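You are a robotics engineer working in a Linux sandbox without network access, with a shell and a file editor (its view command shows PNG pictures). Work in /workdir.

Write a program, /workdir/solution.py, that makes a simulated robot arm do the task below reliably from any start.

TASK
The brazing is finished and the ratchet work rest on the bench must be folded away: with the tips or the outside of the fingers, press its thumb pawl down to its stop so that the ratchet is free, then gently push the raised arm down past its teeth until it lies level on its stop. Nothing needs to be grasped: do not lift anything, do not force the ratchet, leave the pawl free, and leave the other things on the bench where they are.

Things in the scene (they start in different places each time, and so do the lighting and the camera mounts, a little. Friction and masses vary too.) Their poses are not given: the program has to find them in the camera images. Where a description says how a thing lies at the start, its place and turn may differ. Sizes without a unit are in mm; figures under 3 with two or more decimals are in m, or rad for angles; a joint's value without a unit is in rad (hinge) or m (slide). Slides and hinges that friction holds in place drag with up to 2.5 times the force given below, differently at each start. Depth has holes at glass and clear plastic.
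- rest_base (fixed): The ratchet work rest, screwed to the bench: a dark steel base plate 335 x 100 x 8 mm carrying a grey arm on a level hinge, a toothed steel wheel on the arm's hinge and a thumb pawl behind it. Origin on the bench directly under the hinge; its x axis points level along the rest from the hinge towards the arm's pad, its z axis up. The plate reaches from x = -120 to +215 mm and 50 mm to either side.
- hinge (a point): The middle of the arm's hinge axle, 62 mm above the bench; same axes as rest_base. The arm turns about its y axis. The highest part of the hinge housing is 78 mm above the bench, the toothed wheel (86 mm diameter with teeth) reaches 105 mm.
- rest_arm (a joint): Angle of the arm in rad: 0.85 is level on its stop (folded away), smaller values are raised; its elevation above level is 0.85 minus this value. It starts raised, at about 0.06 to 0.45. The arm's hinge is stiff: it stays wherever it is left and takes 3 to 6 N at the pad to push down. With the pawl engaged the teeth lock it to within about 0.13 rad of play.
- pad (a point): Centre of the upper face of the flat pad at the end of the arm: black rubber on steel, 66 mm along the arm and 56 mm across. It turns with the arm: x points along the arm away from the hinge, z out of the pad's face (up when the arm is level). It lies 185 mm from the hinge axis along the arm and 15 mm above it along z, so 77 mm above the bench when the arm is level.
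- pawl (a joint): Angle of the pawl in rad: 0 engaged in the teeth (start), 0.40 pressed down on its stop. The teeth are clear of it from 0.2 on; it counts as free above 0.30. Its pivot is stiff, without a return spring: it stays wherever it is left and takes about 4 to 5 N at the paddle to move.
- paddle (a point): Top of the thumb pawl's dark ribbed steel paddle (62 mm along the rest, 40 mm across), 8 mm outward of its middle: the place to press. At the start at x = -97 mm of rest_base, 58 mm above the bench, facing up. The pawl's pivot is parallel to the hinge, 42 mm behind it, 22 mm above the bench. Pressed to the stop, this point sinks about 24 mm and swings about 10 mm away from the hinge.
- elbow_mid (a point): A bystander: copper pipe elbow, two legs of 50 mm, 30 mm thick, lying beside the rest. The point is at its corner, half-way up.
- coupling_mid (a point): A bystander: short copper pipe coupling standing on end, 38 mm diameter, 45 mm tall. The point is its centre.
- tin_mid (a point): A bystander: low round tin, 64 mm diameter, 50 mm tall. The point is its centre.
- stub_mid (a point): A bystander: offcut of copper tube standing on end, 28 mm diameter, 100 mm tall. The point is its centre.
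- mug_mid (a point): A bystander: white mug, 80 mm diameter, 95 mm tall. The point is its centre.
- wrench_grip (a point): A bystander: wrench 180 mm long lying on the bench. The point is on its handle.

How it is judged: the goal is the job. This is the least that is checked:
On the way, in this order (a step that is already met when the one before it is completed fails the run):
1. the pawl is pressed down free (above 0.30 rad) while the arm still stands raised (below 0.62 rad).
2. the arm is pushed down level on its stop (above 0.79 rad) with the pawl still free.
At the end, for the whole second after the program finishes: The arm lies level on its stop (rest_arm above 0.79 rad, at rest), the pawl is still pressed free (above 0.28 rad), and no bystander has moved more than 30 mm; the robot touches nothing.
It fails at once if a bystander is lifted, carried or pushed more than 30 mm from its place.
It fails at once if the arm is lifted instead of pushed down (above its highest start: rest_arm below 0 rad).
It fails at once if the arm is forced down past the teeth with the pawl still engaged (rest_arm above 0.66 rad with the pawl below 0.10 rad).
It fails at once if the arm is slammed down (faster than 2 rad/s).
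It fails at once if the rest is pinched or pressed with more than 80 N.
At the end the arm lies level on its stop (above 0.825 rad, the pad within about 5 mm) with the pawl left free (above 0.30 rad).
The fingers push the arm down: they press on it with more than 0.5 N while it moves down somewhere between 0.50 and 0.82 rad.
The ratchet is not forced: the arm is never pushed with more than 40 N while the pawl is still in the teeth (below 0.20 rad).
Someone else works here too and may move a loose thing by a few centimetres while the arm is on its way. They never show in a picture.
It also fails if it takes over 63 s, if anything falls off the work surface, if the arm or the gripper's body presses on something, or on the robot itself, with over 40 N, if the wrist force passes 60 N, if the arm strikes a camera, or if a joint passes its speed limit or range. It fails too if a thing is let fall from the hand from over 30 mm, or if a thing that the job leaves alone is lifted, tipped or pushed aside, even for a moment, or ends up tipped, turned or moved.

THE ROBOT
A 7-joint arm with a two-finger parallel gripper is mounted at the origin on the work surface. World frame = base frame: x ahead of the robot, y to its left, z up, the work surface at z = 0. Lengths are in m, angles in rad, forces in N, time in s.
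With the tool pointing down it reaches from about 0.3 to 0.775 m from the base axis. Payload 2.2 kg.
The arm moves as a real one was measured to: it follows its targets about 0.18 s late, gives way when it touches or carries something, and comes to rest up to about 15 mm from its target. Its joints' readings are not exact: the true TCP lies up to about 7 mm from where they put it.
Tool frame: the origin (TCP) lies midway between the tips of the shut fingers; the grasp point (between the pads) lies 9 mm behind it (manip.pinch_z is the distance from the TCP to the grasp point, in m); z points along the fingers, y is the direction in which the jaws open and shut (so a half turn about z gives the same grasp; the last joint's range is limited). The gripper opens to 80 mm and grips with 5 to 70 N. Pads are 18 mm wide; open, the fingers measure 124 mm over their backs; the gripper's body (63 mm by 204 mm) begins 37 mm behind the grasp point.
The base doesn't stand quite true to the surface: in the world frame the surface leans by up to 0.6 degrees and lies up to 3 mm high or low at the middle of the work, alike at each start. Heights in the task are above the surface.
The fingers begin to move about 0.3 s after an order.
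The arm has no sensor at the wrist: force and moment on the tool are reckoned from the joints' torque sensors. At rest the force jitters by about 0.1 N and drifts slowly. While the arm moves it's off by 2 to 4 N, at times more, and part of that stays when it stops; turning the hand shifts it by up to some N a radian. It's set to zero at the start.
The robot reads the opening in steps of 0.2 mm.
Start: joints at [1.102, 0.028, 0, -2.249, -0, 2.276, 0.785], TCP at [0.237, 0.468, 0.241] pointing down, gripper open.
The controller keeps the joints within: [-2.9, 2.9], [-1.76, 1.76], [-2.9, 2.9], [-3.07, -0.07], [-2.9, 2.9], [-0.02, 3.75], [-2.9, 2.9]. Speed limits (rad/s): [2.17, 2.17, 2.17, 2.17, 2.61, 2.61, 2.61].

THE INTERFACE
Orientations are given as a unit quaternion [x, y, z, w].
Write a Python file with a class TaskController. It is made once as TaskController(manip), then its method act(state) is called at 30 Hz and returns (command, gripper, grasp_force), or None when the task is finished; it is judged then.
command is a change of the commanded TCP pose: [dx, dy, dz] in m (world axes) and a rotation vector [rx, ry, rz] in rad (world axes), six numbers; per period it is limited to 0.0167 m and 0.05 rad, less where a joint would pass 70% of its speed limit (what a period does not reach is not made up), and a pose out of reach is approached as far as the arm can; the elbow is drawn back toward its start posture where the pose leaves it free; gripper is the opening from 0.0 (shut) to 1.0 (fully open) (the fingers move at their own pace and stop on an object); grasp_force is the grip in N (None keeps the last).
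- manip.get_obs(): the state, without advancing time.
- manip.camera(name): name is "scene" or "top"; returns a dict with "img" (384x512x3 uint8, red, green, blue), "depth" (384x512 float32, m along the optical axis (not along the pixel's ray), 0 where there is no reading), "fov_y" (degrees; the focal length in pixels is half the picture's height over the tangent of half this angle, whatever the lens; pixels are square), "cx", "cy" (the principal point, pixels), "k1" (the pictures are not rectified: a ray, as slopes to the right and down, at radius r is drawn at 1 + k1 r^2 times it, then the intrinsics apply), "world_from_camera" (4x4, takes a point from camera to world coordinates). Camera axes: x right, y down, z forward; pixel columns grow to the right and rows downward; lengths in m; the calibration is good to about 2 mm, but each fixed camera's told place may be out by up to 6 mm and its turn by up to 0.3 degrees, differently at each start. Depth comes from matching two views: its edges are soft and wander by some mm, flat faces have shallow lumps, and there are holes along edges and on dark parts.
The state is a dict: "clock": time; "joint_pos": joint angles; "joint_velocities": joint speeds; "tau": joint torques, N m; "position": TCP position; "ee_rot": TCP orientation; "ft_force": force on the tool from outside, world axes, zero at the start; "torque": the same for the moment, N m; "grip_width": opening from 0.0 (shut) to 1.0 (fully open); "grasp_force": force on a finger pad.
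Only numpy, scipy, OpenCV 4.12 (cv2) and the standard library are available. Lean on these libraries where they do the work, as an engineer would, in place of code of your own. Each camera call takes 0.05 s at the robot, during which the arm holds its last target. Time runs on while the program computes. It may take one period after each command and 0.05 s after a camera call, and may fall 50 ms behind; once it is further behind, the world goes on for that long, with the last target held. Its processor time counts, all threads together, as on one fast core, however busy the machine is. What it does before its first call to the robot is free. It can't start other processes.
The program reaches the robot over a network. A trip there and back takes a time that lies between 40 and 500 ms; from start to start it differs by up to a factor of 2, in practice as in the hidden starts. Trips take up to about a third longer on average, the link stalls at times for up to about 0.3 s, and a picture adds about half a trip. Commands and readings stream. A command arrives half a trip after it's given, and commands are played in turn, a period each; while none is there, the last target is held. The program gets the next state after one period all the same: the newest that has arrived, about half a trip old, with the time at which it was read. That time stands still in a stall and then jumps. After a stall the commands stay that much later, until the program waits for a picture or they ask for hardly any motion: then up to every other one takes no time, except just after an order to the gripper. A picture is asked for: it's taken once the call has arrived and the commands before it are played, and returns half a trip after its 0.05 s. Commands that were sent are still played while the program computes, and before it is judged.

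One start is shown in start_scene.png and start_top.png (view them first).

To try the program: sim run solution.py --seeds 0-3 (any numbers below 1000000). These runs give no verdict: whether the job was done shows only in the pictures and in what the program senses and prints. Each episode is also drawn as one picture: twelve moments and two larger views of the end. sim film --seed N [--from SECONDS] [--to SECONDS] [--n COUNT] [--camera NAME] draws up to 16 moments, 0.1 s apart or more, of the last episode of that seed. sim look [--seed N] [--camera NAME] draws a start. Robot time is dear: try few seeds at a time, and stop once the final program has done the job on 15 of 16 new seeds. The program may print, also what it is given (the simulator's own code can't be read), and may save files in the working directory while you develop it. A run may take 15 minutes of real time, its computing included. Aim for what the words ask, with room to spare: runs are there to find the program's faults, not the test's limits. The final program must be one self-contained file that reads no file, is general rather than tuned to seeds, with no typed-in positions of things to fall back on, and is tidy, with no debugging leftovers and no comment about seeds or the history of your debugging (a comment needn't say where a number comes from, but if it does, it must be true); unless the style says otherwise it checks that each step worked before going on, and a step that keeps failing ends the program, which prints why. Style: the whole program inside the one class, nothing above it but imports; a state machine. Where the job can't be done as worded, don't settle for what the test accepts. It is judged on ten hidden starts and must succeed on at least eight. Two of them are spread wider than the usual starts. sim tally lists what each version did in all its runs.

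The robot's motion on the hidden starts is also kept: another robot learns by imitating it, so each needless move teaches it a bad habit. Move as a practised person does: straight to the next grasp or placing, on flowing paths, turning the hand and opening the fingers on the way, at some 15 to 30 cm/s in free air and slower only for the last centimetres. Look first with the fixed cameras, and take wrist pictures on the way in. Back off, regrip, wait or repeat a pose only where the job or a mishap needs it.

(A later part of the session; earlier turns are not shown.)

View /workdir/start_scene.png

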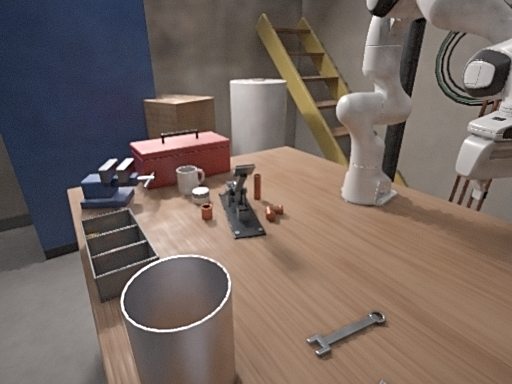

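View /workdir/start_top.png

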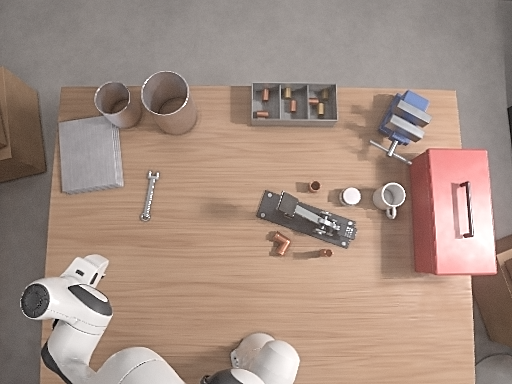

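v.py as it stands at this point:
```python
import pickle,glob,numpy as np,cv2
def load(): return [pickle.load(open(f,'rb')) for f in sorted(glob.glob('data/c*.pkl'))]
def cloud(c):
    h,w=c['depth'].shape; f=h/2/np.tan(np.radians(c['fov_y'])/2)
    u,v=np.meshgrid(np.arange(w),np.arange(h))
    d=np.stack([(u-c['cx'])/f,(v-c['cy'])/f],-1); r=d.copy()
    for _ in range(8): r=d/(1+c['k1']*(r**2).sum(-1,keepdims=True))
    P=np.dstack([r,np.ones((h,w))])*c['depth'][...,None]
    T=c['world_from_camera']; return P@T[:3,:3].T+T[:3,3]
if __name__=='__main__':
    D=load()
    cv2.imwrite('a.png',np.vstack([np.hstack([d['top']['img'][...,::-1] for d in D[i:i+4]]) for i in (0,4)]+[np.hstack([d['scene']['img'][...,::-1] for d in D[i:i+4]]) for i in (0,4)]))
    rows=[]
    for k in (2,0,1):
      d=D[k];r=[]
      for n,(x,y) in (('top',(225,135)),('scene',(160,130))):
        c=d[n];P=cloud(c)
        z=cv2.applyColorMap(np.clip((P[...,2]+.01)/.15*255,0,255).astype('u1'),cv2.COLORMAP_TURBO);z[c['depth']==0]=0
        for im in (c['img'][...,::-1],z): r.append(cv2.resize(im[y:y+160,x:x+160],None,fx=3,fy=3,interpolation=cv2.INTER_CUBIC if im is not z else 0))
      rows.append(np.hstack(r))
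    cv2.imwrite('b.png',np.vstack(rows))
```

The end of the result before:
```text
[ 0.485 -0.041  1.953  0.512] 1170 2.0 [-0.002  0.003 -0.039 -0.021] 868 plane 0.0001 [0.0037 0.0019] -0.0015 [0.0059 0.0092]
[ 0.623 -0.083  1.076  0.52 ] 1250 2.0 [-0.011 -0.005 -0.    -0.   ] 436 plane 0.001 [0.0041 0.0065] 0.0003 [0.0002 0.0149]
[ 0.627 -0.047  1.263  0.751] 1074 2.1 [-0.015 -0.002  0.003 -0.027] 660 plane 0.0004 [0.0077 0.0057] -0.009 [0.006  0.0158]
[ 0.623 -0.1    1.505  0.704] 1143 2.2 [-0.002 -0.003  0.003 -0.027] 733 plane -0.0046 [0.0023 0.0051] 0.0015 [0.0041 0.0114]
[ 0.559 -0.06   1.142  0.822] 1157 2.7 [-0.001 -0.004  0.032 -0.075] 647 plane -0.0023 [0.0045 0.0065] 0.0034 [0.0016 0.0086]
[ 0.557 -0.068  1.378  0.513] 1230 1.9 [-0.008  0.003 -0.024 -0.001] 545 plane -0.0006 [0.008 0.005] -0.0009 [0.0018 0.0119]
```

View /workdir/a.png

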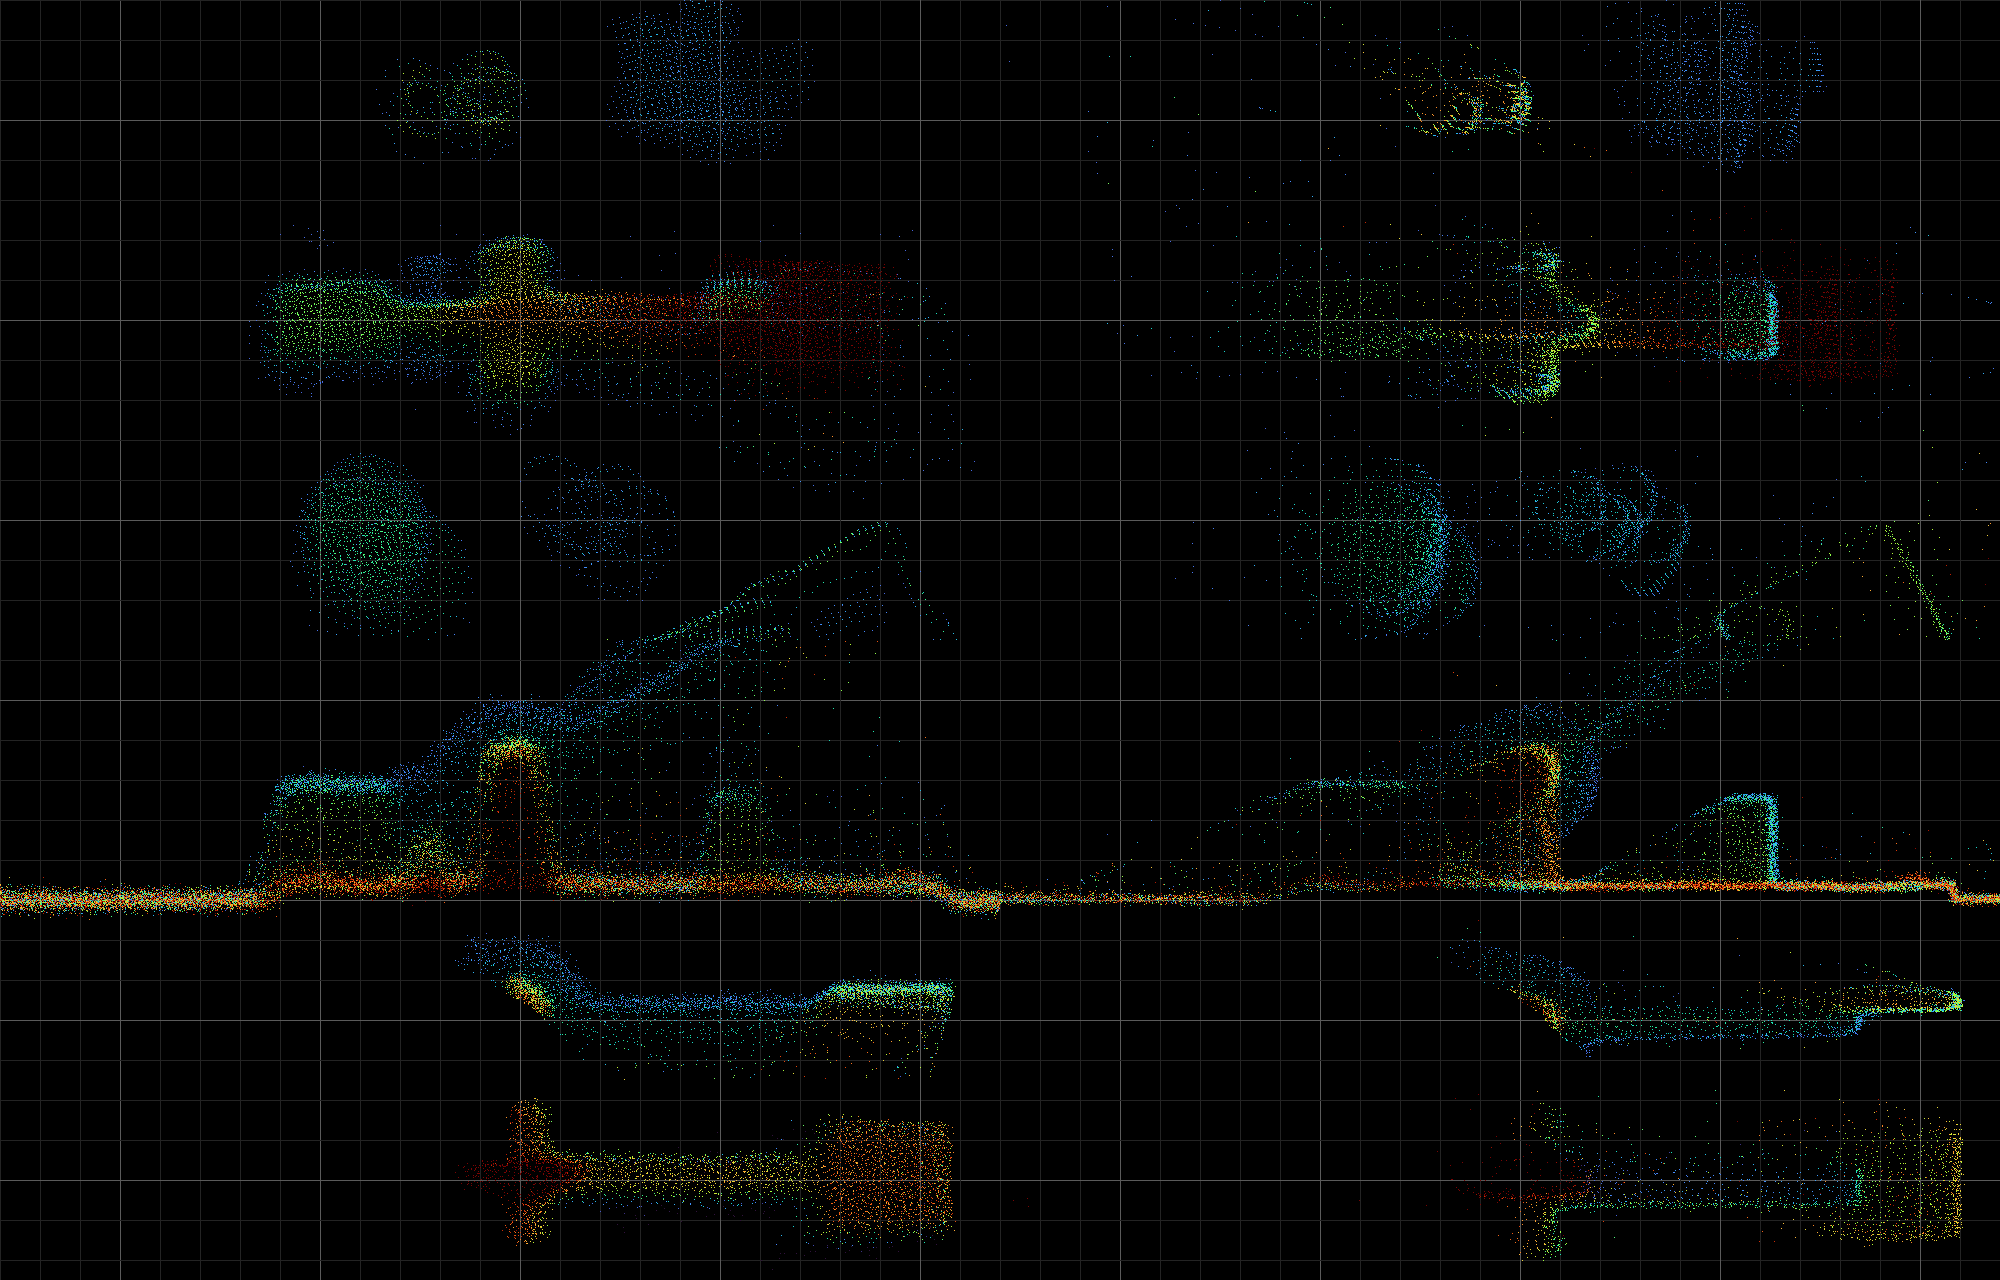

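```bash
cd /workdir; cat > base.py <<'E'
import cv2
import numpy as np
from scipy import ndimage
from scipy.interpolate import BSpline
from scipy.optimize import least_squares
from scipy.spatial.transform import Rotation


class TaskController:
    DT = 1 / 30
    UP = np.array([0.0, 0.0, 1.0])
    HINGE = np.array([0.0, 0.0, 0.062])
    PAD = np.array([0.185, 0.0, 0.015])
    PAWL_PIVOT = np.array([-0.042, 0.0, 0.022])
    PADDLE = np.array([-0.097, 0.0, 0.058])
    PAWL_STOP = 0.40

    # Perception

    def _cloud(self, name):
        cam = self.manip.camera(name)
        depth = cam["depth"]
        rows, cols = depth.shape
        focal = rows / 2 / np.tan(np.radians(cam["fov_y"]) / 2)
        matrix = np.array([[focal, 0, cam["cx"]], [0, focal, cam["cy"]], [0, 0, 1]])
        v, u = np.nonzero(depth > 0)
        rays = cv2.undistortPoints(np.c_[u, v].astype(np.float32)[:, None], matrix,
                                   np.array([cam["k1"], 0, 0, 0]))[:, 0]
        pose = cam["world_from_camera"]
        points = (np.c_[rays, np.ones(len(u))] * depth[v, u, None]) @ pose[:3, :3].T + pose[:3, 3]
        spread = cv2.morphologyEx(cv2.medianBlur(depth, 3), cv2.MORPH_GRADIENT, np.ones((3, 3)))
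        crisp = spread[v, u] < 0.025
        keep = (np.hypot(points[:, 0], points[:, 1]) < 1.0) & (points[:, 2] > -0.04)
        points, crisp = points[keep], crisp[keep]
        near = np.hypot(points[:, 0] - 0.5, points[:, 1]) < 0.35
        bench = points[near & crisp][::7]
        design = np.c_[bench[:, :2], np.ones(len(bench))]
        plane = np.zeros(3)
        for band in (0.025, 0.008, 0.004):
            flat = np.abs(design @ plane - bench[:, 2]) < band
            plane = np.linalg.lstsq(design[flat], bench[flat, 2], rcond=None)[0]
        points[:, 2] -= points[:, :2] @ plane[:2] + plane[2]
        return points, crisp, plane

    @staticmethod
    def _swing(points, pivot, angle):
        return Rotation.from_euler("y", -angle).apply(points - pivot) + pivot

    @staticmethod
    def _to_rest(points, pose):
        return Rotation.from_euler("z", -pose[2]).apply(points - [pose[0], pose[1], 0])

    @staticmethod
    def _from_rest(points, pose):
        return Rotation.from_euler("z", pose[2]).apply(points) + [pose[0], pose[1], 0]

    @staticmethod
    def _box(points, centre, half):
        over = np.abs(points - centre) - half
        return np.linalg.norm(np.maximum(over, 0), axis=1) + np.minimum(over.max(axis=1), 0)

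    def _distance(self, points, pose):
        p = self._to_rest(points, pose)
        arm = self._swing(p, self.HINGE, -pose[3]) - self.HINGE
        wheel = np.maximum(np.hypot(arm[:, 0], arm[:, 2]) - 0.039, np.abs(p[:, 1]) - 0.010)
        return np.min([wheel,
                       self._box(arm, [0.185, 0, 0.010], [0.033, 0.028, 0.005]),
                       self._box(arm, [0.085, 0, 0], [0.085, 0.012, 0.008]),
                       self._box(p, [0, 0, 0.039], [0.018, 0.039, 0.039]),
                       self._box(p, [0.111, 0, 0.026], [0.016, 0.017, 0.026]),
                       self._box(p, [-0.089, 0, 0.055], [0.031, 0.020, 0.003])], axis=0)

    def _search(self, points):
        cell, size = 0.005, 520
        heights = np.zeros((size, size), np.float32)
        index = np.rint(points[:, :2] / cell).astype(int) + size // 2
        np.maximum.at(heights, tuple(index.T), points[:, 2])
        hubs = np.argwhere(np.abs(heights - 0.098) < 0.012)
        reach = np.linalg.norm(hubs - size // 2, axis=1) * cell
        hubs = hubs[(reach > 0.25) & (reach < 0.85)]
        fixed = [[x, y, 0.058] for x in (-0.108, -0.075) for y in (-0.01, 0.01)]
        fixed += [[0, y, 0.076] for y in (-0.028, 0.028)] + [[0, 0, 0.1]]
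        fixed += [[x, y, 0.008] for x in (-0.09, 0.05, 0.08) for y in (-0.042, 0.042)]
        arm = [[x, 0, 0.008] for x in (0.06, 0.09, 0.12)]
        arm += [[x, y, 0.015] for x in (0.168, 0.202) for y in (-0.016, 0, 0.016)]
        best = (np.inf, None)
        for lift in np.arange(0.25, 0.9, 0.1):
            model = np.vstack([fixed, self._swing(arm + self.HINGE, self.HINGE, lift)])
            for yaw in np.radians(np.arange(0, 360, 6)):
                step = np.rint(self._from_rest(model, (0, 0, yaw))[:, :2] / cell).astype(int)
                seen = heights.take((hubs @ [size, 1])[:, None] + step @ [size, 1])
                cost = np.minimum(np.abs(seen - model[:, 2]), 0.03).mean(axis=1)
                k = cost.argmin()
                if cost[k] < best[0]:
                    best = (cost[k], np.r_[(hubs[k] - size // 2) * cell, yaw, lift])
        return best

    def _refine(self, points, pose, free):
        points = points[(points[:, 2] > 0.035) & (np.linalg.norm(points[:, :2] - pose[:2], axis=1) < 0.25)]
        pose = pose.copy()
        for gate in (0.02, 0.008):
            near = points[self._distance(points, pose) < gate]
            if len(near) < 100:
                return None
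            pose[:free] = least_squares(
                lambda x: self._distance(near, np.r_[x, pose[free:]]), pose[:free],
                loss="soft_l1", f_scale=0.002, x_scale=[1, 1, 8, 8][:free], max_nfev=20).x
        return pose

    def _route(self, corners, speed, accel=0.6):
        corners = np.array(corners)
        degree = min(3, len(corners) - 1)
        knots = np.r_[[0] * degree, np.linspace(0, 1, len(corners) - degree + 1), [1] * degree]
        return BSpline(knots, corners, degree)(np.linspace(0, 1, 200))

    def _timed(self, line, limit, accel=0.6):
        ds = np.linalg.norm(np.diff(line, axis=0), axis=1)
        s = np.r_[0, np.cumsum(ds)]
        cap = np.broadcast_to(limit, len(s)).astype(float) ** 2
        cap[[0, -1]] = 0
        v = np.sqrt(np.min(cap + 2 * accel * np.abs(s[:, None] - s), axis=1))
        t = np.r_[0, np.cumsum(2 * ds / (v[1:] + v[:-1]))]
        ticks = np.arange(1, np.ceil(t[-1] / self.DT) + 1) * self.DT
        return np.stack([np.interp(ticks, t, axis) for axis in line.T], axis=1)
E
cat > t.py <<'E'
from v import *
import time, base
class M:
    def camera(s,n): return s.d[n+s.k]
for d in load():
  for k in ('','2'):
    c=base.TaskController();c.manip=M();c.manip.d=d;c.manip.k=k
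    t=time.time();P,cr,pl=c._cloud('top');S,sc,pl2=c._cloud('scene');t1=time.time()
    cost,p0=c._search(P);t2=time.time()
    p=c._refine(P[cr],p0,4);p2=c._refine(S[sc],p,2);t3=time.time();p3=c._refine(S[sc],p,4)
    print(round(cost,4),p0.round(3),p.round(4),(p2-p)[:2].round(4),(p3-p).round(3),np.round([t1-t,t2-t1,t3-t2],2))
E
python t.py
cat base.py > exp.py; cat >> exp.py <<'E'

    def __init__(s,m): s.manip=m; s.g=None; s.log=[]
    def act(s,st):
        s.st=st
        if s.g is None: s.g=s.run()
        try: p,yaw=next(s.g)
        except StopIteration:
            import pickle; pickle.dump((s.log,s.pose,s.pics),open('/workdir/data/e_%.3f.pkl'%s.pose[0],'wb')); return None
        c=np.r_[p-s.p,0,0,yaw-s.yaw]; s.p=p; s.yaw=yaw
        s.log.append(np.r_[s.ph,st['clock'],s._to_rest(p,s.pose),s._to_rest(st['position'],s.pose),Rotation.from_euler('z',-s.pose[2]).apply(st['ft_force']),(Rotation.from_quat(st['ee_rot'])*Rotation.from_euler('xz',[np.pi,yaw]).inv()).as_rotvec(),st['joint_pos']])
        return c,0.0,20
    def go(s,line,v,yaw=None):
        T=s._timed(line,v); y0=s.yaw; s.ph+=1
        for i,p in enumerate(T):
            u=min(1,(i+1)/len(T)/.85); yield p,(y0 if yaw is None else y0+(yaw-y0)*u*u*(3-2*u))
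    def wait(s,n):
        s.ph+=1
        for i in range(n): yield s.p,s.yaw
    def pic(s): s.pics.append({n:s.manip.camera(n) for n in('top','scene')})
    def run(s):
        s.ph=0;s.pics=[]
        P,cr,pl=s._cloud('top');S,sc,pl2=s._cloud('scene')
        p=s._refine(P[cr],s._search(P)[1],4);s.pose=p=(p+s._refine(S[sc],p,2))/2
        s.p=np.array(s.st['position']);x=Rotation.from_quat(s.st['ee_rot']).as_matrix();s.yaw=np.arctan2(x[1,0],x[0,0])
        W=lambda q:s._from_rest(np.array(q),p)
        a=W([-.097,0,.09]);print(p,pl,pl2)
        yield from s.go(s._route([s.p,s.p*.6+a*.4+[0,0,.14],a+[0,0,.2],a+[0,0,.1],a],0),.28,p[2]+.5-np.pi)
        yield from s.wait(40)
        e=s.p-s.st['position'];e[2]=0
        s.pic()
        yield from s.go(s._route([s.p,W([-.097,0,.058])+e],0),.03)
        yield from s.go(s._route([s.p,W([-.107,0,.022])+e],0),.02)
        yield from s.wait(30)
        if s.st['ft_force'][2]<14:
            yield from s.go(s._route([s.p,s.p-[0,0,.008]],0),.02)
            yield from s.wait(30)
        s.pic()
        arc=s._swing(np.tile(s.HINGE+s.PAD,(1,1)),s.HINGE,0)
        arc=np.array([s._swing(s.HINGE+s.PAD,s.HINGE,t) for t in np.linspace(p[3]+.2,-.07,100)])-[.006,0,0]
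        A=W(arc)
        yield from s.go(s._route([s.p,s.p+[0,0,.1],W([-.05,0,arc[0,2]+.03]),W(arc[0]+[-.04,0,.04]),A[0]],0),.25)
        yield from s.wait(30)
        s.pic()
        yield from s.go(A,.04)
        yield from s.wait(30)
        s.pic()
        yield from s.go(s._route([s.p,s.p+[0,0,.1]],0),.2)
        yield from s.wait(20)
        s.pic()
E
sim run exp.py --seeds 2-3
```

```text
0.002 [ 0.48  -0.035  1.885  0.55 ] [ 0.4865 -0.0368  1.9354  0.5241] [-0.0025 -0.0018] [-0.004 -0.002 -0.032 -0.037] [0.07 0.03 0.04]
0.0024 [ 0.48  -0.04   1.885  0.55 ] [ 0.4847 -0.0325  1.9217  0.5823] [-0.0048  0.0023] [-0.002 -0.007 -0.019 -0.09 ] [0.06 0.03 0.05]
0.0022 [0.44  0.05  1.885 0.45 ] [0.4443 0.0495 1.9185 0.4223] [ 0.0015 -0.0135] [ 0.002 -0.015 -0.007 -0.011] [0.06 0.03 0.06]
0.0021 [0.44  0.055 1.885 0.45 ] [0.4443 0.0529 1.9273 0.4357] [ 0.0016 -0.0173] [ 0.001 -0.019 -0.016 -0.024] [0.05 0.03 0.05]
0.0022 [ 0.625 -0.08   1.047  0.55 ] [ 0.6228 -0.0854  1.0859  0.5161] [-0.0088 -0.004 ] [-0.008 -0.004  0.007 -0.001] [0.06 0.03 0.04]
0.0018 [ 0.625 -0.08   1.047  0.55 ] [ 0.6243 -0.0845  1.0815  0.5224] [-0.0125 -0.0044] [-0.012 -0.005  0.012  0.003] [0.06 0.03 0.04]
0.0025 [ 0.625 -0.05   1.257  0.75 ] [ 0.6283 -0.0485  1.2785  0.7475] [-0.0059 -0.0021] [-0.016 -0.002 -0.002 -0.028] [0.06 0.03 0.04]
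0.0029 [ 0.63  -0.05   1.257  0.75 ] [ 0.6264 -0.0493  1.2522  0.743 ] [-0.0155  0.0007] [-0.013 -0.002  0.021 -0.02 ] [0.06 0.03 0.03]
0.0037 [ 0.62  -0.1    1.571  0.75 ] [ 0.6238 -0.0975  1.5058  0.7631] [-0.0031 -0.0064] [-0.003 -0.007 -0.005 -0.093] [0.06 0.03 0.05]
0.0035 [ 0.62  -0.095  1.571  0.75 ] [ 0.6219 -0.0987  1.5228  0.7564] [-0.0008 -0.0047] [-0.002 -0.005 -0.03  -0.085] [0.06 0.03 0.05]
0.0027 [ 0.555 -0.07   1.152  0.75 ] [ 0.5571 -0.0693  1.1738  0.7552] [-0.0006  0.0063] [-0.002  0.006 -0.012 -0.011] [0.05 0.02 0.04]
0.0034 [ 0.555 -0.07   1.152  0.75 ] [ 0.5574 -0.0692  1.1646  0.7585] [-0.0019  0.0074] [-0.003  0.005  0.006 -0.062] [0.05 0.03 0.03]
0.0028 [0.48  0.055 1.676 0.45 ] [0.4804 0.0562 1.6719 0.4649] [0.0038 0.0047] [ 0.004  0.005 -0.002 -0.002] [0.05 0.03 0.03]
0.0031 [0.48  0.06  1.676 0.45 ] [0.4851 0.0585 1.6918 0.4717] [0.0002 0.003 ] [-0.001  0.003 -0.023 -0.011] [0.06 0.03 0.05]
0.0023 [ 0.555 -0.06   1.361  0.55 ] [ 0.5586 -0.0717  1.3872  0.5064] [-0.0075  0.0062] [-0.012  0.008 -0.052  0.013] [0.06 0.03 0.04]
0.0026 [ 0.55  -0.06   1.361  0.55 ] [ 0.558  -0.0708  1.3871  0.5107] [-0.0086  0.0057] [-0.012  0.007 -0.051 -0.016] [0.06 0.03 0.04]
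seed 2: ran (22.83 s)
  peaks (forces smoothed over 0.04 s; joint_speed as a share of its limit): {'wrist_N': 17.15, 'joint_speed': 0.3}
  printed:
    [ 0.62526693 -0.04954756  1.27849466  0.74745513] [ 0.00840051  0.00552842 -0.00304799] [ 0.00639901  0.01645851 -0.01056268]
seed 3: ran (22.77 s)
  peaks (forces smoothed over 0.04 s; joint_speed as a share of its limit): {'wrist_N': 17.87, 'joint_speed': 0.32}
  printed:
    [ 0.48518081 -0.03783731  1.93544108  0.52407727] [ 0.00321026  0.00258174 -0.00130108] [ 0.0059075   0.00902735 -0.00355149]
seed 2 drawn, picture: /workdir/pics/film_10_2.png
seed 3 drawn, picture: /workdir/pics/film_10_3.png
2 run
```

```bash
cd /workdir; cat > l.py <<'E'
import pickle,glob,numpy as np
np.set_printoptions(suppress=True,linewidth=200,precision=1)
for f in glob.glob('data/e_*'):
    L,pose,_=pickle.load(open(f,'rb'));L=np.array(L);print(f)
    for r in L[::7]: print(int(r[0]),'%.2f'%r[1],r[2:5]*1e3,(r[5:8]-r[2:5])*1e3,r[8:11],np.degrees(r[11:14]))
E
python l.py
```

View /workdir/pics/film_10_3.png

```text
data/e_0.485.pkl
1 0.00 [560.   50.7 242.5] [ 1.6  0.1 -0.5] [0. 0. 0.] [ 0.1 -0.   0. ]
1 0.48 [541.   49.3 248.1] [20.3  1.3 -6. ] [-0.   0.6  0.4] [ 0.1 -0.   2.5]
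1 0.72 [489.8  45.3 261.7] [ 61.3  -1.6 -18.4] [-1.3  0.8 -4.2] [ 0. -0.  7.]
1 0.94 [426.3  40.4 276. ] [ 84.5  -7.1 -22.5] [ 0.7  0.3 -2. ] [-0.2  0.3 10.7]
1 1.18 [362.1  35.5 287.1] [ 81.3 -10.3 -15.3] [-1.   2.7 -2. ] [ 0.1  0.6 12.8]
1 1.41 [297.4  30.5 295. ] [ 81.   -8.9 -10.2] [-0.5 -0.3 -4.6] [ 0.2  0.6 15.1]
1 1.65 [232.4  25.4 299.1] [77.4 -7.3 -5.7] [ 0.1  0.9 -3.3] [ 0.3  0.5 15.7]
1 1.88 [167.3  20.4 299. ] [76.1 -5.7 -0.9] [-1.9  2.1 -3.6] [ 0.4  0.4 15.9]
1 2.12 [102.4  15.4 294. ] [75.3 -0.8  3.9] [-3.7  1.2 -1.8] [ 0.5  0.4 15.2]
1 2.34 [ 38.2  10.4 283. ] [79.2 10.2 13. ] [-1.9  0.8 -2.2] [ 1.   0.2 14.1]
1 2.58 [-23.7   5.7 263. ] [76.2 14.5 25.1] [-1.2  0.4 -2.9] [ 0.7 -0.3 11.4]
1 2.82 [-75.    1.7 224. ] [65.4 15.3 46.6] [-3.7  0.6 -2.5] [-0.2 -0.3  8.4]
1 3.05 [-94.9   0.2 162.6] [34.1 12.  75. ] [-2.9  2.   0.5] [-0.3 -0.2  2.9]
1 3.28 [-97.    0.  110.2] [ 9.7  8.9 69.5] [-3.2  0.3 -0.4] [-0.5  0.2 -0.6]
1 3.51 [-97.    0.   90.8] [ 6.   7.5 30.5] [-4.   1.4 -2.9] [-0.8  0.7 -0.9]
2 3.75 [-97.   0.  90.] [5.3 6.8 0.6] [-0.8  0.7 -2. ] [-1.1  1.1 -0.9]
2 3.98 [-97.   0.  90.] [ 3.7  4.7 -0.7] [-1.2  1.5 -2. ] [-0.8  0.8 -1. ]
2 4.20 [-97.   0.  90.] [ 3.5  3.5 -0.5] [-1.8  2.1 -1.1] [-0.4  0.6 -1.1]
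2 4.45 [-97.   0.  90.] [ 4.1  2.9 -1.1] [-2.3  4.  -0.5] [-0.   0.6 -1.2]
2 4.67 [-97.   0.  90.] [ 4.4  2.6 -1.4] [-1.9  4.  -0.6] [ 0.2  0.5 -1.2]
3 4.92 [-97.   -0.   89.7] [ 4.1  2.6 -1.4] [-1.4  3.9 -0.6] [ 0.3  0.5 -0.9]
3 5.43 [-97.9  -0.6  82.8] [4.7 3.1 5.1] [-1.9  2.2 -2. ] [ 0.3  0.5 -0.6]
3 5.66 [-98.8  -1.1  75.9] [ 5.4  3.2 11.3] [-2.6  1.1 -2.1] [ 0.4  0.4 -0.5]
3 5.89 [-99.7  -1.7  69. ] [ 5.8  4.5 12.4] [-2.5  1.1 -2.4] [ 0.4  0.3 -0.5]
3 6.13 [-100.6   -2.2   62.1] [ 6.4  5.6 11.5] [-0.7  1.3 -1.6] [ 0.4  0.4 -0.4]
4 6.37 [-101.3   -2.6   57. ] [6.4 5.6 9.8] [-2.4  1.4 -1.1] [ 0.4  0.4 -0.3]
4 6.60 [-102.6   -2.6   52.5] [6.6 5.2 8.5] [-1.8  0.8  0.6] [ 0.3  0.4 -0.2]
4 6.83 [-103.8   -2.6   48. ] [ 7.6  5.1 12.1] [1.1 4.7 7.8] [ 0.4  0.4 -0. ]
4 7.05 [-105.1   -2.6   43.6] [ 8.7  5.1 16.5] [1.  4.4 7.6] [0.5 0.4 0. ]
4 7.29 [-106.3   -2.6   39.1] [ 9.3  5.1 20. ] [-0.1  4.7  8. ] [0.5 0.3 0.1]
4 7.53 [-107.6   -2.6   34.6] [ 9.   5.1 22.4] [-0.6  4.5  7.2] [0.5 0.2 0.2]
4 7.77 [-108.8   -2.6   30.1] [ 8.4  5.1 24.3] [-0.5  4.2  6.9] [0.4 0.1 0.2]
4 7.99 [-110.1   -2.6   25.6] [ 7.4  5.1 25. ] [-0.1  4.5  7.4] [0.4 0.  0.2]
4 8.23 [-111.1   -2.6   22. ] [ 6.   5.  24.1] [-2.1  4.4  6.4] [ 0.3 -0.   0.1]
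5 8.47 [-111.1   -2.6   22. ] [ 4.2  5.  19.6] [-2.   4.9  6.7] [ 0.2 -0.   0.1]
5 8.70 [-111.1   -2.6   22. ] [ 3.9  4.8 19.1] [ 0.7  6.6 10.1] [ 0.2 -0.   0.3]
5 8.93 [-111.1   -2.6   22. ] [ 3.9  4.8 19. ] [ 1.3  6.5 10.3] [ 0.2 -0.   0.4]
5 9.17 [-111.1   -2.6   22. ] [ 3.9  4.8 19. ] [ 1.5  6.4 10.8] [ 0.3 -0.   0.5]
6 9.39 [-111.1   -2.6   19. ] [ 3.9  4.8 22. ] [ 1.7  6.9 11. ] [ 0.3 -0.   0.5]
6 9.63 [-111.1   -2.6   14.3] [ 3.9  4.8 26.7] [ 1.8  6.8 11.7] [ 0.3 -0.   0.5]
7 9.85 [-111.1   -2.6   14. ] [ 3.9  4.8 27. ] [ 1.8  6.8 12.2] [ 0.3 -0.   0.5]
7 10.10 [-111.1   -2.6   14. ] [ 3.9  4.8 26.9] [ 1.8  6.6 13.2] [ 0.3 -0.   0.5]
7 10.32 [-111.1   -2.6   14. ] [ 3.9  4.8 26.9] [ 1.9  7.  13.6] [ 0.3 -0.   0.5]
7 10.57 [-111.1   -2.6   14. ] [ 3.9  4.8 26.9] [ 2.1  7.2 13.7] [ 0.3 -0.   0.5]
8 11.08 [-111.1   -2.6   17. ] [ 3.9  4.8 23.9] [ 2.1  7.1 14.1] [ 0.3 -0.   0.5]
8 11.39 [-109.8   -2.5   47.3] [ 2.7  4.7 -6.4] [ 2.1  7.7 14. ] [ 0.2 -0.   0.5]
8 11.62 [-100.6   -2.2  102.7] [ -7.5   3.4 -60.9] [-0.5  2.8 -3.3] [ 0.1 -0.1  0.5]
8 11.85 [-77.4  -1.5 155.9] [-29.9  -2.8 -90.3] [-3.1  0.9 -4.5] [ 0.3 -0.2  0.4]
8 12.09 [-36.8  -0.7 197.3] [-60.6 -12.7 -67.5] [-3.7  1.1 -3.9] [ 0.6 -0.5  0.4]
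8 12.32 [ 16.3  -0.2 220.6] [-80.6 -15.4 -40.5] [-4.7  2.6 -3.2] [ 0.8 -0.4  0.5]
8 12.55 [ 74.2  -0.  221.8] [-86.4 -15.5 -10.1] [-2.4  2.1 -2.1] [ 0.9 -0.1  0.7]
8 12.79 [113.8  -0.  203.6] [-65.2 -14.   19.3] [-2.7  2.4  0.3] [0.5 0.2 1. ]
9 12.99 [122.6   0.  195.8] [-27.5  -9.6  17.9] [-0.8  2.9 -1.7] [-0.   0.9  1.3]
9 13.26 [122.6   0.  195.8] [-2.6 -3.7  2.2] [-4.  3. -3.] [-0.2  0.9  1. ]
9 13.48 [122.6   0.  195.8] [-2.1 -2.9  0.8] [-2.9  1.1 -2.9] [-0.2  0.8  0.8]
9 13.72 [122.6   0.  195.8] [-2.4 -3.   0.9] [-2.6  0.4 -3.2] [-0.1  0.8  0.7]
9 13.95 [122.6   0.  195.8] [-2.2 -3.   0.9] [-2.1  0.7 -2.6] [-0.1  0.8  0.7]
10 14.53 [127.3   0.  191.2] [-6.5 -3.1  5.6] [-2.   0.9 -2.9] [0.  0.8 0.6]
10 14.77 [133.6  -0.  184.3] [-9.5 -2.8 10.9] [-2.6  2.9 -3.4] [0.  0.7 0.6]
10 14.93 [139.6   0.  177.2] [-10.4  -2.1  14.6] [-3.4  2.2 -2.2] [0.  0.6 0.6]
10 15.23 [145.2  -0.  169.7] [-9.1 -1.6 14.4] [-4.1  1.7 -0.2] [0.1 0.7 0.6]
10 15.46 [150.4  -0.  162. ] [-12.5  -1.9  19.4] [-5.3  1.2 -2.1] [0.1 0.6 0.5]
10 15.70 [155.2  -0.  154. ] [-11.   -1.8  20. ] [-4.7 -0.9 -1.9] [0.2 0.6 0.5]
10 15.93 [159.6  -0.  145.8] [-12.   -2.   23.1] [-6.3  2.5  4.2] [0.3 0.5 0.4]
10 16.17 [163.6   0.  137.3] [-12.5  -2.   26.3] [-5.2  3.6  2.8] [0.4 0.3 0.2]
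10 16.40 [167.2   0.  128.7] [-11.1  -2.1  26.4] [-5.3  3.3  3.1] [0.4 0.3 0.2]
10 16.62 [170.3   0.  119.9] [-9.9 -2.3 26.8] [-3.7  4.   1.3] [0.4 0.3 0.2]
10 16.87 [173.  -0. 111.] [-8.4 -2.4 26.8] [-3.5  4.5  1.9] [0.4 0.3 0.2]
10 17.10 [175.3  -0.  101.9] [-7.1 -2.5 27. ] [-3.9  1.9  3.3] [0.5 0.3 0.2]
10 17.33 [177.    0.   92.8] [-5.8 -2.6 27.2] [-3.1  2.6  3.3] [0.5 0.3 0.3]
10 17.56 [178.4   0.   83.5] [-4.5 -2.7 27.6] [-3.2  2.1  1.6] [0.5 0.3 0.3]
10 17.79 [179.2  -0.   74.2] [-3.1 -2.8 27.7] [-2.8  2.   2.5] [0.5 0.3 0.3]
10 18.03 [179.6  -0.   65.2] [-1.7 -2.9 27.2] [-3.9  3.4  2.1] [0.5 0.2 0.3]
11 18.26 [179.6   0.   64. ] [-0.5 -2.9 19.7] [-5.1  1.   3.8] [0.5 0.1 0.3]
11 18.50 [179.6   0.   64. ] [-0.  -3.  15.6] [-5.   6.1 13.3] [ 0.6 -0.1  0.3]
11 18.73 [179.6   0.   64. ] [-0.  -3.  15.6] [-4.5  6.  14.2] [ 0.5 -0.1  0.3]
11 18.97 [179.6   0.   64. ] [-0.  -3.  15.6] [-4.3  6.  14.9] [ 0.5 -0.1  0.3]
12 19.69 [179.6   0.   67. ] [-0.  -3.  12.6] [-4.6  6.3 15.2] [ 0.4 -0.1  0.3]
12 19.92 [179.6   0.   97.4] [ -0.   -3.1 -17.6] [-4.2  5.4 10. ] [ 0.4 -0.2  0.4]
12 20.15 [179.6   0.  142.7] [ -0.5  -2.3 -59. ] [-4.2  2.3 -3.5] [0.3 0.1 0.3]
12 20.39 [179.6   0.  163.6] [ -2.   -4.  -41.7] [-3.8  2.4 -3. ] [-0.1  0.2  0.3]
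13 20.62 [179.6   0.  164. ] [-2.3 -3.7 -6.2] [-4.6  2.1 -1.9] [-0.2 -0.4  0.4]
13 20.85 [179.6   0.  164. ] [-2.2 -3.1 -1.5] [-3.2  2.7 -2.5] [-0.3 -0.4  0.4]
13 21.09 [179.6   0.  164. ] [-2.4 -2.9 -1.6] [-3.2  2.  -2.5] [-0.3 -0.3  0.4]
data/e_0.625.pkl
1 0.00 [383.4 519.6 242.5] [ 1.1  1.2 -0.5] [0. 0. 0.] [ 0.1 -0.   0.1]
1 0.64 [370.4 505.5 247.7] [14.1 15.1 -5.7] [ 0.7 -0.5 -0.2] [ 0.1 -0.   3.2]
1 0.87 [335.4 467.7 260.5] [ 47.1  43.9 -18. ] [-0.9  2.1 -0.6] [ 0.1 -0.1  9.3]
1 1.11 [292.1 420.8 274.1] [ 69.7  56.4 -23.3] [-1.7  2.   0.3] [-0.1  0.2 14.2]
1 1.34 [248.3 373.5 285.1] [ 71.5  53.6 -17.5] [-0.8 -0.7 -0.8] [ 0.1  0.5 17.8]
1 1.57 [204.3 325.9 293.2] [ 68.5  52.7 -11.9] [-0.6  1.1  1.3] [ 0.3  0.5 20.6]
1 1.81 [160.1 278.1 298.1] [66.5 53.6 -8. ] [-2.5  0.4 -1.8] [ 0.4  0.4 22.4]
1 2.03 [115.8 230.1 299.6] [66.  56.4 -4.4] [-0.9  0.5 -0.9] [ 0.5  0.2 23.6]
1 2.27 [ 71.5 182.2 297.1] [59.1 61.2 -1.7] [-0.7  2.  -1.6] [ 0.8  0.2 22.5]
1 2.51 [ 27.4 134.5 289.9] [54.8 68.3  9. ] [-1.6  2.7 -0.7] [ 0.9 -0.4 21. ]
1 2.74 [-16.   87.6 276.6] [51.7 71.1 18.8] [-0.7  2.5 -0.7] [ 0.1 -0.2 18.5]
1 2.97 [-57.3  43.  253.1] [50.8 72.1 31.7] [-2.1  2.6 -0. ] [-0.4 -0.1 15.1]
1 3.20 [-87.8  10.  207.2] [40.4 61.2 59.2] [-1.3  3.9  0.3] [-0.3  0.   9.9]
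1 3.44 [-96.4   0.6 144.1] [12.7 31.4 85.6] [-2.7  4.4  0.3] [-0.4  0.1  3.6]
1 3.67 [-97.   0. 101.] [-1.9 13.4 67.5] [-2.   1.8 -0.3] [-0.8  0.7  0.5]
2 3.91 [-97.   0.  90.] [-1.3 10.4 20.9] [-0.3  3.9  0.4] [-1.1  1.2 -0. ]
2 4.14 [-97.   0.  90.] [-1.1  8.9 -1.2] [-2.5  2.6  1.3] [-1.   1.2 -0. ]
2 4.37 [-97.   0.  90.] [-0.6  6.1 -0.5] [-0.9  1.1  1.5] [-0.6  0.8 -0.2]
2 4.61 [-97.   0.  90.] [ 0.4  5.4 -0.6] [0.3 1.7 2.3] [-0.1  0.6 -0.3]
2 4.84 [-97.   0.  90.] [ 1.1  5.3 -1.1] [-0.1  1.   1.6] [ 0.3  0.6 -0.3]
2 5.08 [-97.   0.  90.] [ 0.9  5.1 -1.5] [-0.2  1.3  1.1] [0.4 0.6 0. ]
3 5.69 [-97.   -0.3  87.8] [0.6 5.  0.1] [-0.8  3.3  2. ] [0.4 0.6 0.4]
3 5.92 [-97.2  -1.4  80.9] [1. 6. 7.] [-1.2  4.   2.5] [0.5 0.6 0.4]
3 6.16 [-97.3  -2.5  73.9] [ 1.2  6.9 12.6] [-0.5  3.2  2.2] [0.5 0.5 0.4]
3 6.39 [-97.5  -3.6  67. ] [ 0.9  8.4 12.9] [-1.5  2.5 -0.4] [0.5 0.5 0.4]
3 6.62 [-97.6  -4.6  60.1] [ 0.8  9.6 12.5] [-1.4  4.8 -0.3] [0.4 0.6 0.4]
4 6.86 [-98.3  -4.9  55.8] [ 1.3  8.9 10. ] [-0.6  2.9  1. ] [0.4 0.6 0.4]
4 7.09 [-99.6  -4.9  51.3] [2.3 8.  9.8] [-2.3  6.6  5.1] [0.4 0.6 0.4]
4 7.32 [-100.8   -4.9   46.8] [ 3.5  8.  14.2] [-1.5  9.2  8.6] [0.5 0.6 0.5]
4 7.56 [-102.1   -4.9   42.3] [ 4.6  8.1 18.5] [-0.7  8.9  8.2] [0.6 0.5 0.5]
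4 7.79 [-103.3   -4.9   37.8] [ 4.8  8.1 21.7] [0.  8.4 7.2] [0.6 0.5 0.5]
4 8.03 [-104.6   -4.9   33.3] [ 3.5  8.1 22.8] [-1.7  6.1  9.1] [0.5 0.5 0.5]
4 8.26 [-105.8   -4.9   28.8] [ 2.   8.2 23.1] [-1.6  7.5  8.2] [0.4 0.4 0.4]
4 8.49 [-107.1   -4.9   24.3] [ 0.7  8.2 23. ] [-2.7  4.1  8. ] [0.3 0.4 0.4]
5 8.72 [-107.7   -4.9   22. ] [-0.4  8.  20.9] [-3.4  9.7 14.2] [0.3 0.4 0.4]
5 8.96 [-107.7   -4.9   22. ] [-0.5  8.  20.9] [-2.6  8.8 13.1] [0.3 0.4 0.4]
5 9.19 [-107.7   -4.9   22. ] [-0.5  8.  20.8] [-3.   9.1 14. ] [0.3 0.4 0.5]
5 9.43 [-107.7   -4.9   22. ] [-0.5  8.  20.8] [-3.   9.4 14.3] [0.3 0.4 0.5]
5 9.62 [-107.7   -4.9   22. ] [-0.5  8.  20.8] [-3.1  9.7 14.8] [0.3 0.4 0.5]
6 10.35 [-107.4   -4.9   38.4] [-0.7  7.9  4.5] [-3.2 10.3 14.7] [0.3 0.4 0.5]
6 10.58 [-103.2   -4.6   86.4] [ -5.    7.4 -42.9] [-3.9  7.2  3.5] [0.3 0.4 0.5]
6 10.82 [-89.5  -3.6 143. ] [-15.4  -0.1 -83.3] [-3.9  3.9 -3.3] [ 0.2 -0.2  0.5]
6 11.03 [-63.1  -2.2 194.8] [-32.7  -6.3 -82. ] [-2.5  3.  -1.8] [ 0.5 -0.5  0.4]
6 11.28 [-21.2  -0.8 234.7] [-51.4  -5.2 -57. ] [-1.9  4.1  1.9] [ 0.7 -0.7  0.5]
6 11.52 [ 34.4  -0.1 248.8] [-68.5  -1.5 -26.4] [-1.5  3.1 -1.7] [ 0.9 -0.6  0.6]
6 11.75 [ 78.   -0.  231.3] [-59.8   2.8  16. ] [-2.   1.3  1.7] [ 1.  -0.6  0.8]
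6 11.98 [ 89.8   0.  221. ] [-21.3   9.9  21.9] [-0.6  4.6  1.7] [ 0.9 -0.3  0.9]
7 12.22 [ 89.8   0.  221. ] [-1.8 10.5  2. ] [-1.7  2.4  0.3] [0.8 0.7 0.7]
7 12.45 [ 89.8   0.  221. ] [-0.7  7.8 -1.3] [-1.8  2.8  0.6] [0.8 0.7 0.6]
7 12.68 [ 89.8   0.  221. ] [-0.7  6.5  0.2] [-3.   3.3  0.1] [0.8 0.5 0.5]
7 12.92 [ 89.8   0.  221. ] [-1.4  6.3  0.2] [-3.2  3.8  0.2] [0.8 0.5 0.5]
8 13.50 [ 93.9   0.  218.5] [-5.8  6.2  2.6] [-3.1  3.7  0.2] [0.7 0.5 0.4]
8 13.75 [101.6   0.  213.2] [-12.    6.7   7.5] [-2.2  2.5 -1. ] [0.7 0.5 0.5]
8 13.97 [109.1   0.  207.6] [-12.7   8.3   9.6] [-1.3  3.3 -1.2] [0.7 0.7 0.6]
8 14.22 [116.2   0.  201.7] [-11.9   8.6   9.4] [-0.5  2.4 -0.6] [0.7 0.7 0.6]
8 14.45 [123.1  -0.  195.3] [-11.7   8.5   9.8] [-2.   3.3 -0. ] [0.7 0.7 0.6]
8 14.68 [129.6  -0.  188.7] [-16.1   8.3  14.5] [-4.6  3.7  3. ] [0.6 0.8 0.5]
8 14.91 [135.8  -0.  181.7] [-17.7   8.3  17.1] [-4.7  4.1  2.6] [0.5 0.8 0.4]
8 15.15 [141.7  -0.  174.4] [-16.4   8.2  16.8] [-5.3  5.8  3.9] [0.5 0.8 0.4]
8 15.38 [147.1   0.  166.9] [-15.8   8.   17.1] [-3.5  2.6  4.5] [0.5 0.8 0.4]
8 15.61 [152.2   0.  159. ] [-15.5   7.9  17.9] [-3.3  4.7  3.4] [0.5 0.8 0.4]
8 15.84 [156.9  -0.  151. ] [-14.9   7.8  18.4] [-3.   5.9  3.6] [0.5 0.8 0.4]
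8 16.07 [161.2   0.  142.7] [-14.2   7.7  18.9] [-4.3  5.1  4.8] [0.5 0.8 0.4]
8 16.32 [165.    0.  134.2] [-13.4   7.6  19.1] [-3.7  3.3  3.3] [0.5 0.8 0.4]
8 16.55 [168.4   0.  125.5] [-12.7   7.5  19.5] [-3.8  2.6  4.7] [0.5 0.9 0.4]
8 16.78 [171.4   0.  116.6] [-11.9   7.4  19.9] [-5.9  4.3  3.2] [0.4 0.9 0.5]
8 17.02 [173.9  -0.  107.6] [-11.2   7.3  20.6] [-3.4  3.4  1.3] [0.4 0.9 0.5]
8 17.19 [176.    0.   98.5] [-11.9   7.3  25.7] [-3.7  4.8  2.4] [0.4 0.9 0.5]
8 17.48 [177.6  -0.   89.3] [-10.7   7.2  25.7] [-4.2  3.1  1.5] [0.4 0.9 0.5]
8 17.72 [178.7  -0.   80.1] [-9.6  7.2 25.6] [-3.6  4.2  4.1] [0.4 0.8 0.5]
8 17.95 [179.4  -0.   70.8] [-8.4  7.1 25.8] [-4.1  4.4  3.7] [0.4 0.9 0.5]
8 18.18 [179.6  -0.   64. ] [-7.3  7.1 24. ] [-1.8  3.4  5.7] [0.3 0.8 0.6]
9 18.42 [179.6  -0.   64. ] [-6.6  6.8 17.8] [-4.9 11.3 12.6] [0.3 0.8 0.6]
9 18.65 [179.6  -0.   64. ] [-6.6  6.8 17.8] [-4.8 11.3 13. ] [0.3 0.8 0.6]
9 18.88 [179.6  -0.   64. ] [-6.6  6.8 17.8] [-4.6 11.4 13.2] [0.3 0.8 0.6]
9 18.97 [179.6  -0.   64. ] [-6.6  6.8 17.8] [-4.3 11.4 13.2] [0.3 0.8 0.6]
10 19.72 [179.6  -0.   72.4] [-6.6  6.8  9.4] [-4.4 11.5 13.3] [0.2 0.8 0.6]
10 19.96 [179.6  -0.  110.7] [ -6.6   6.8 -28.6] [-3.   9.8  7.5] [0.2 0.8 0.6]
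10 20.19 [179.6  -0.  152. ] [ -2.6   2.1 -60.2] [-1.8  3.7 -3.3] [0.3 0.1 0.7]
10 20.42 [179.6  -0.  164. ] [  0.   -1.9 -31.9] [-2.8  3.6  0.2] [ 0.3 -0.3  0.8]
11 20.65 [179.6  -0.  164. ] [-0.5 -1.4 -0.2] [-0.3  3.2  0.1] [ 0.3 -0.5  0.8]
11 20.89 [179.6  -0.  164. ] [-0.8 -0.8  1.3] [-1.7  2.9 -1.1] [ 0.2 -0.3  0.8]
```

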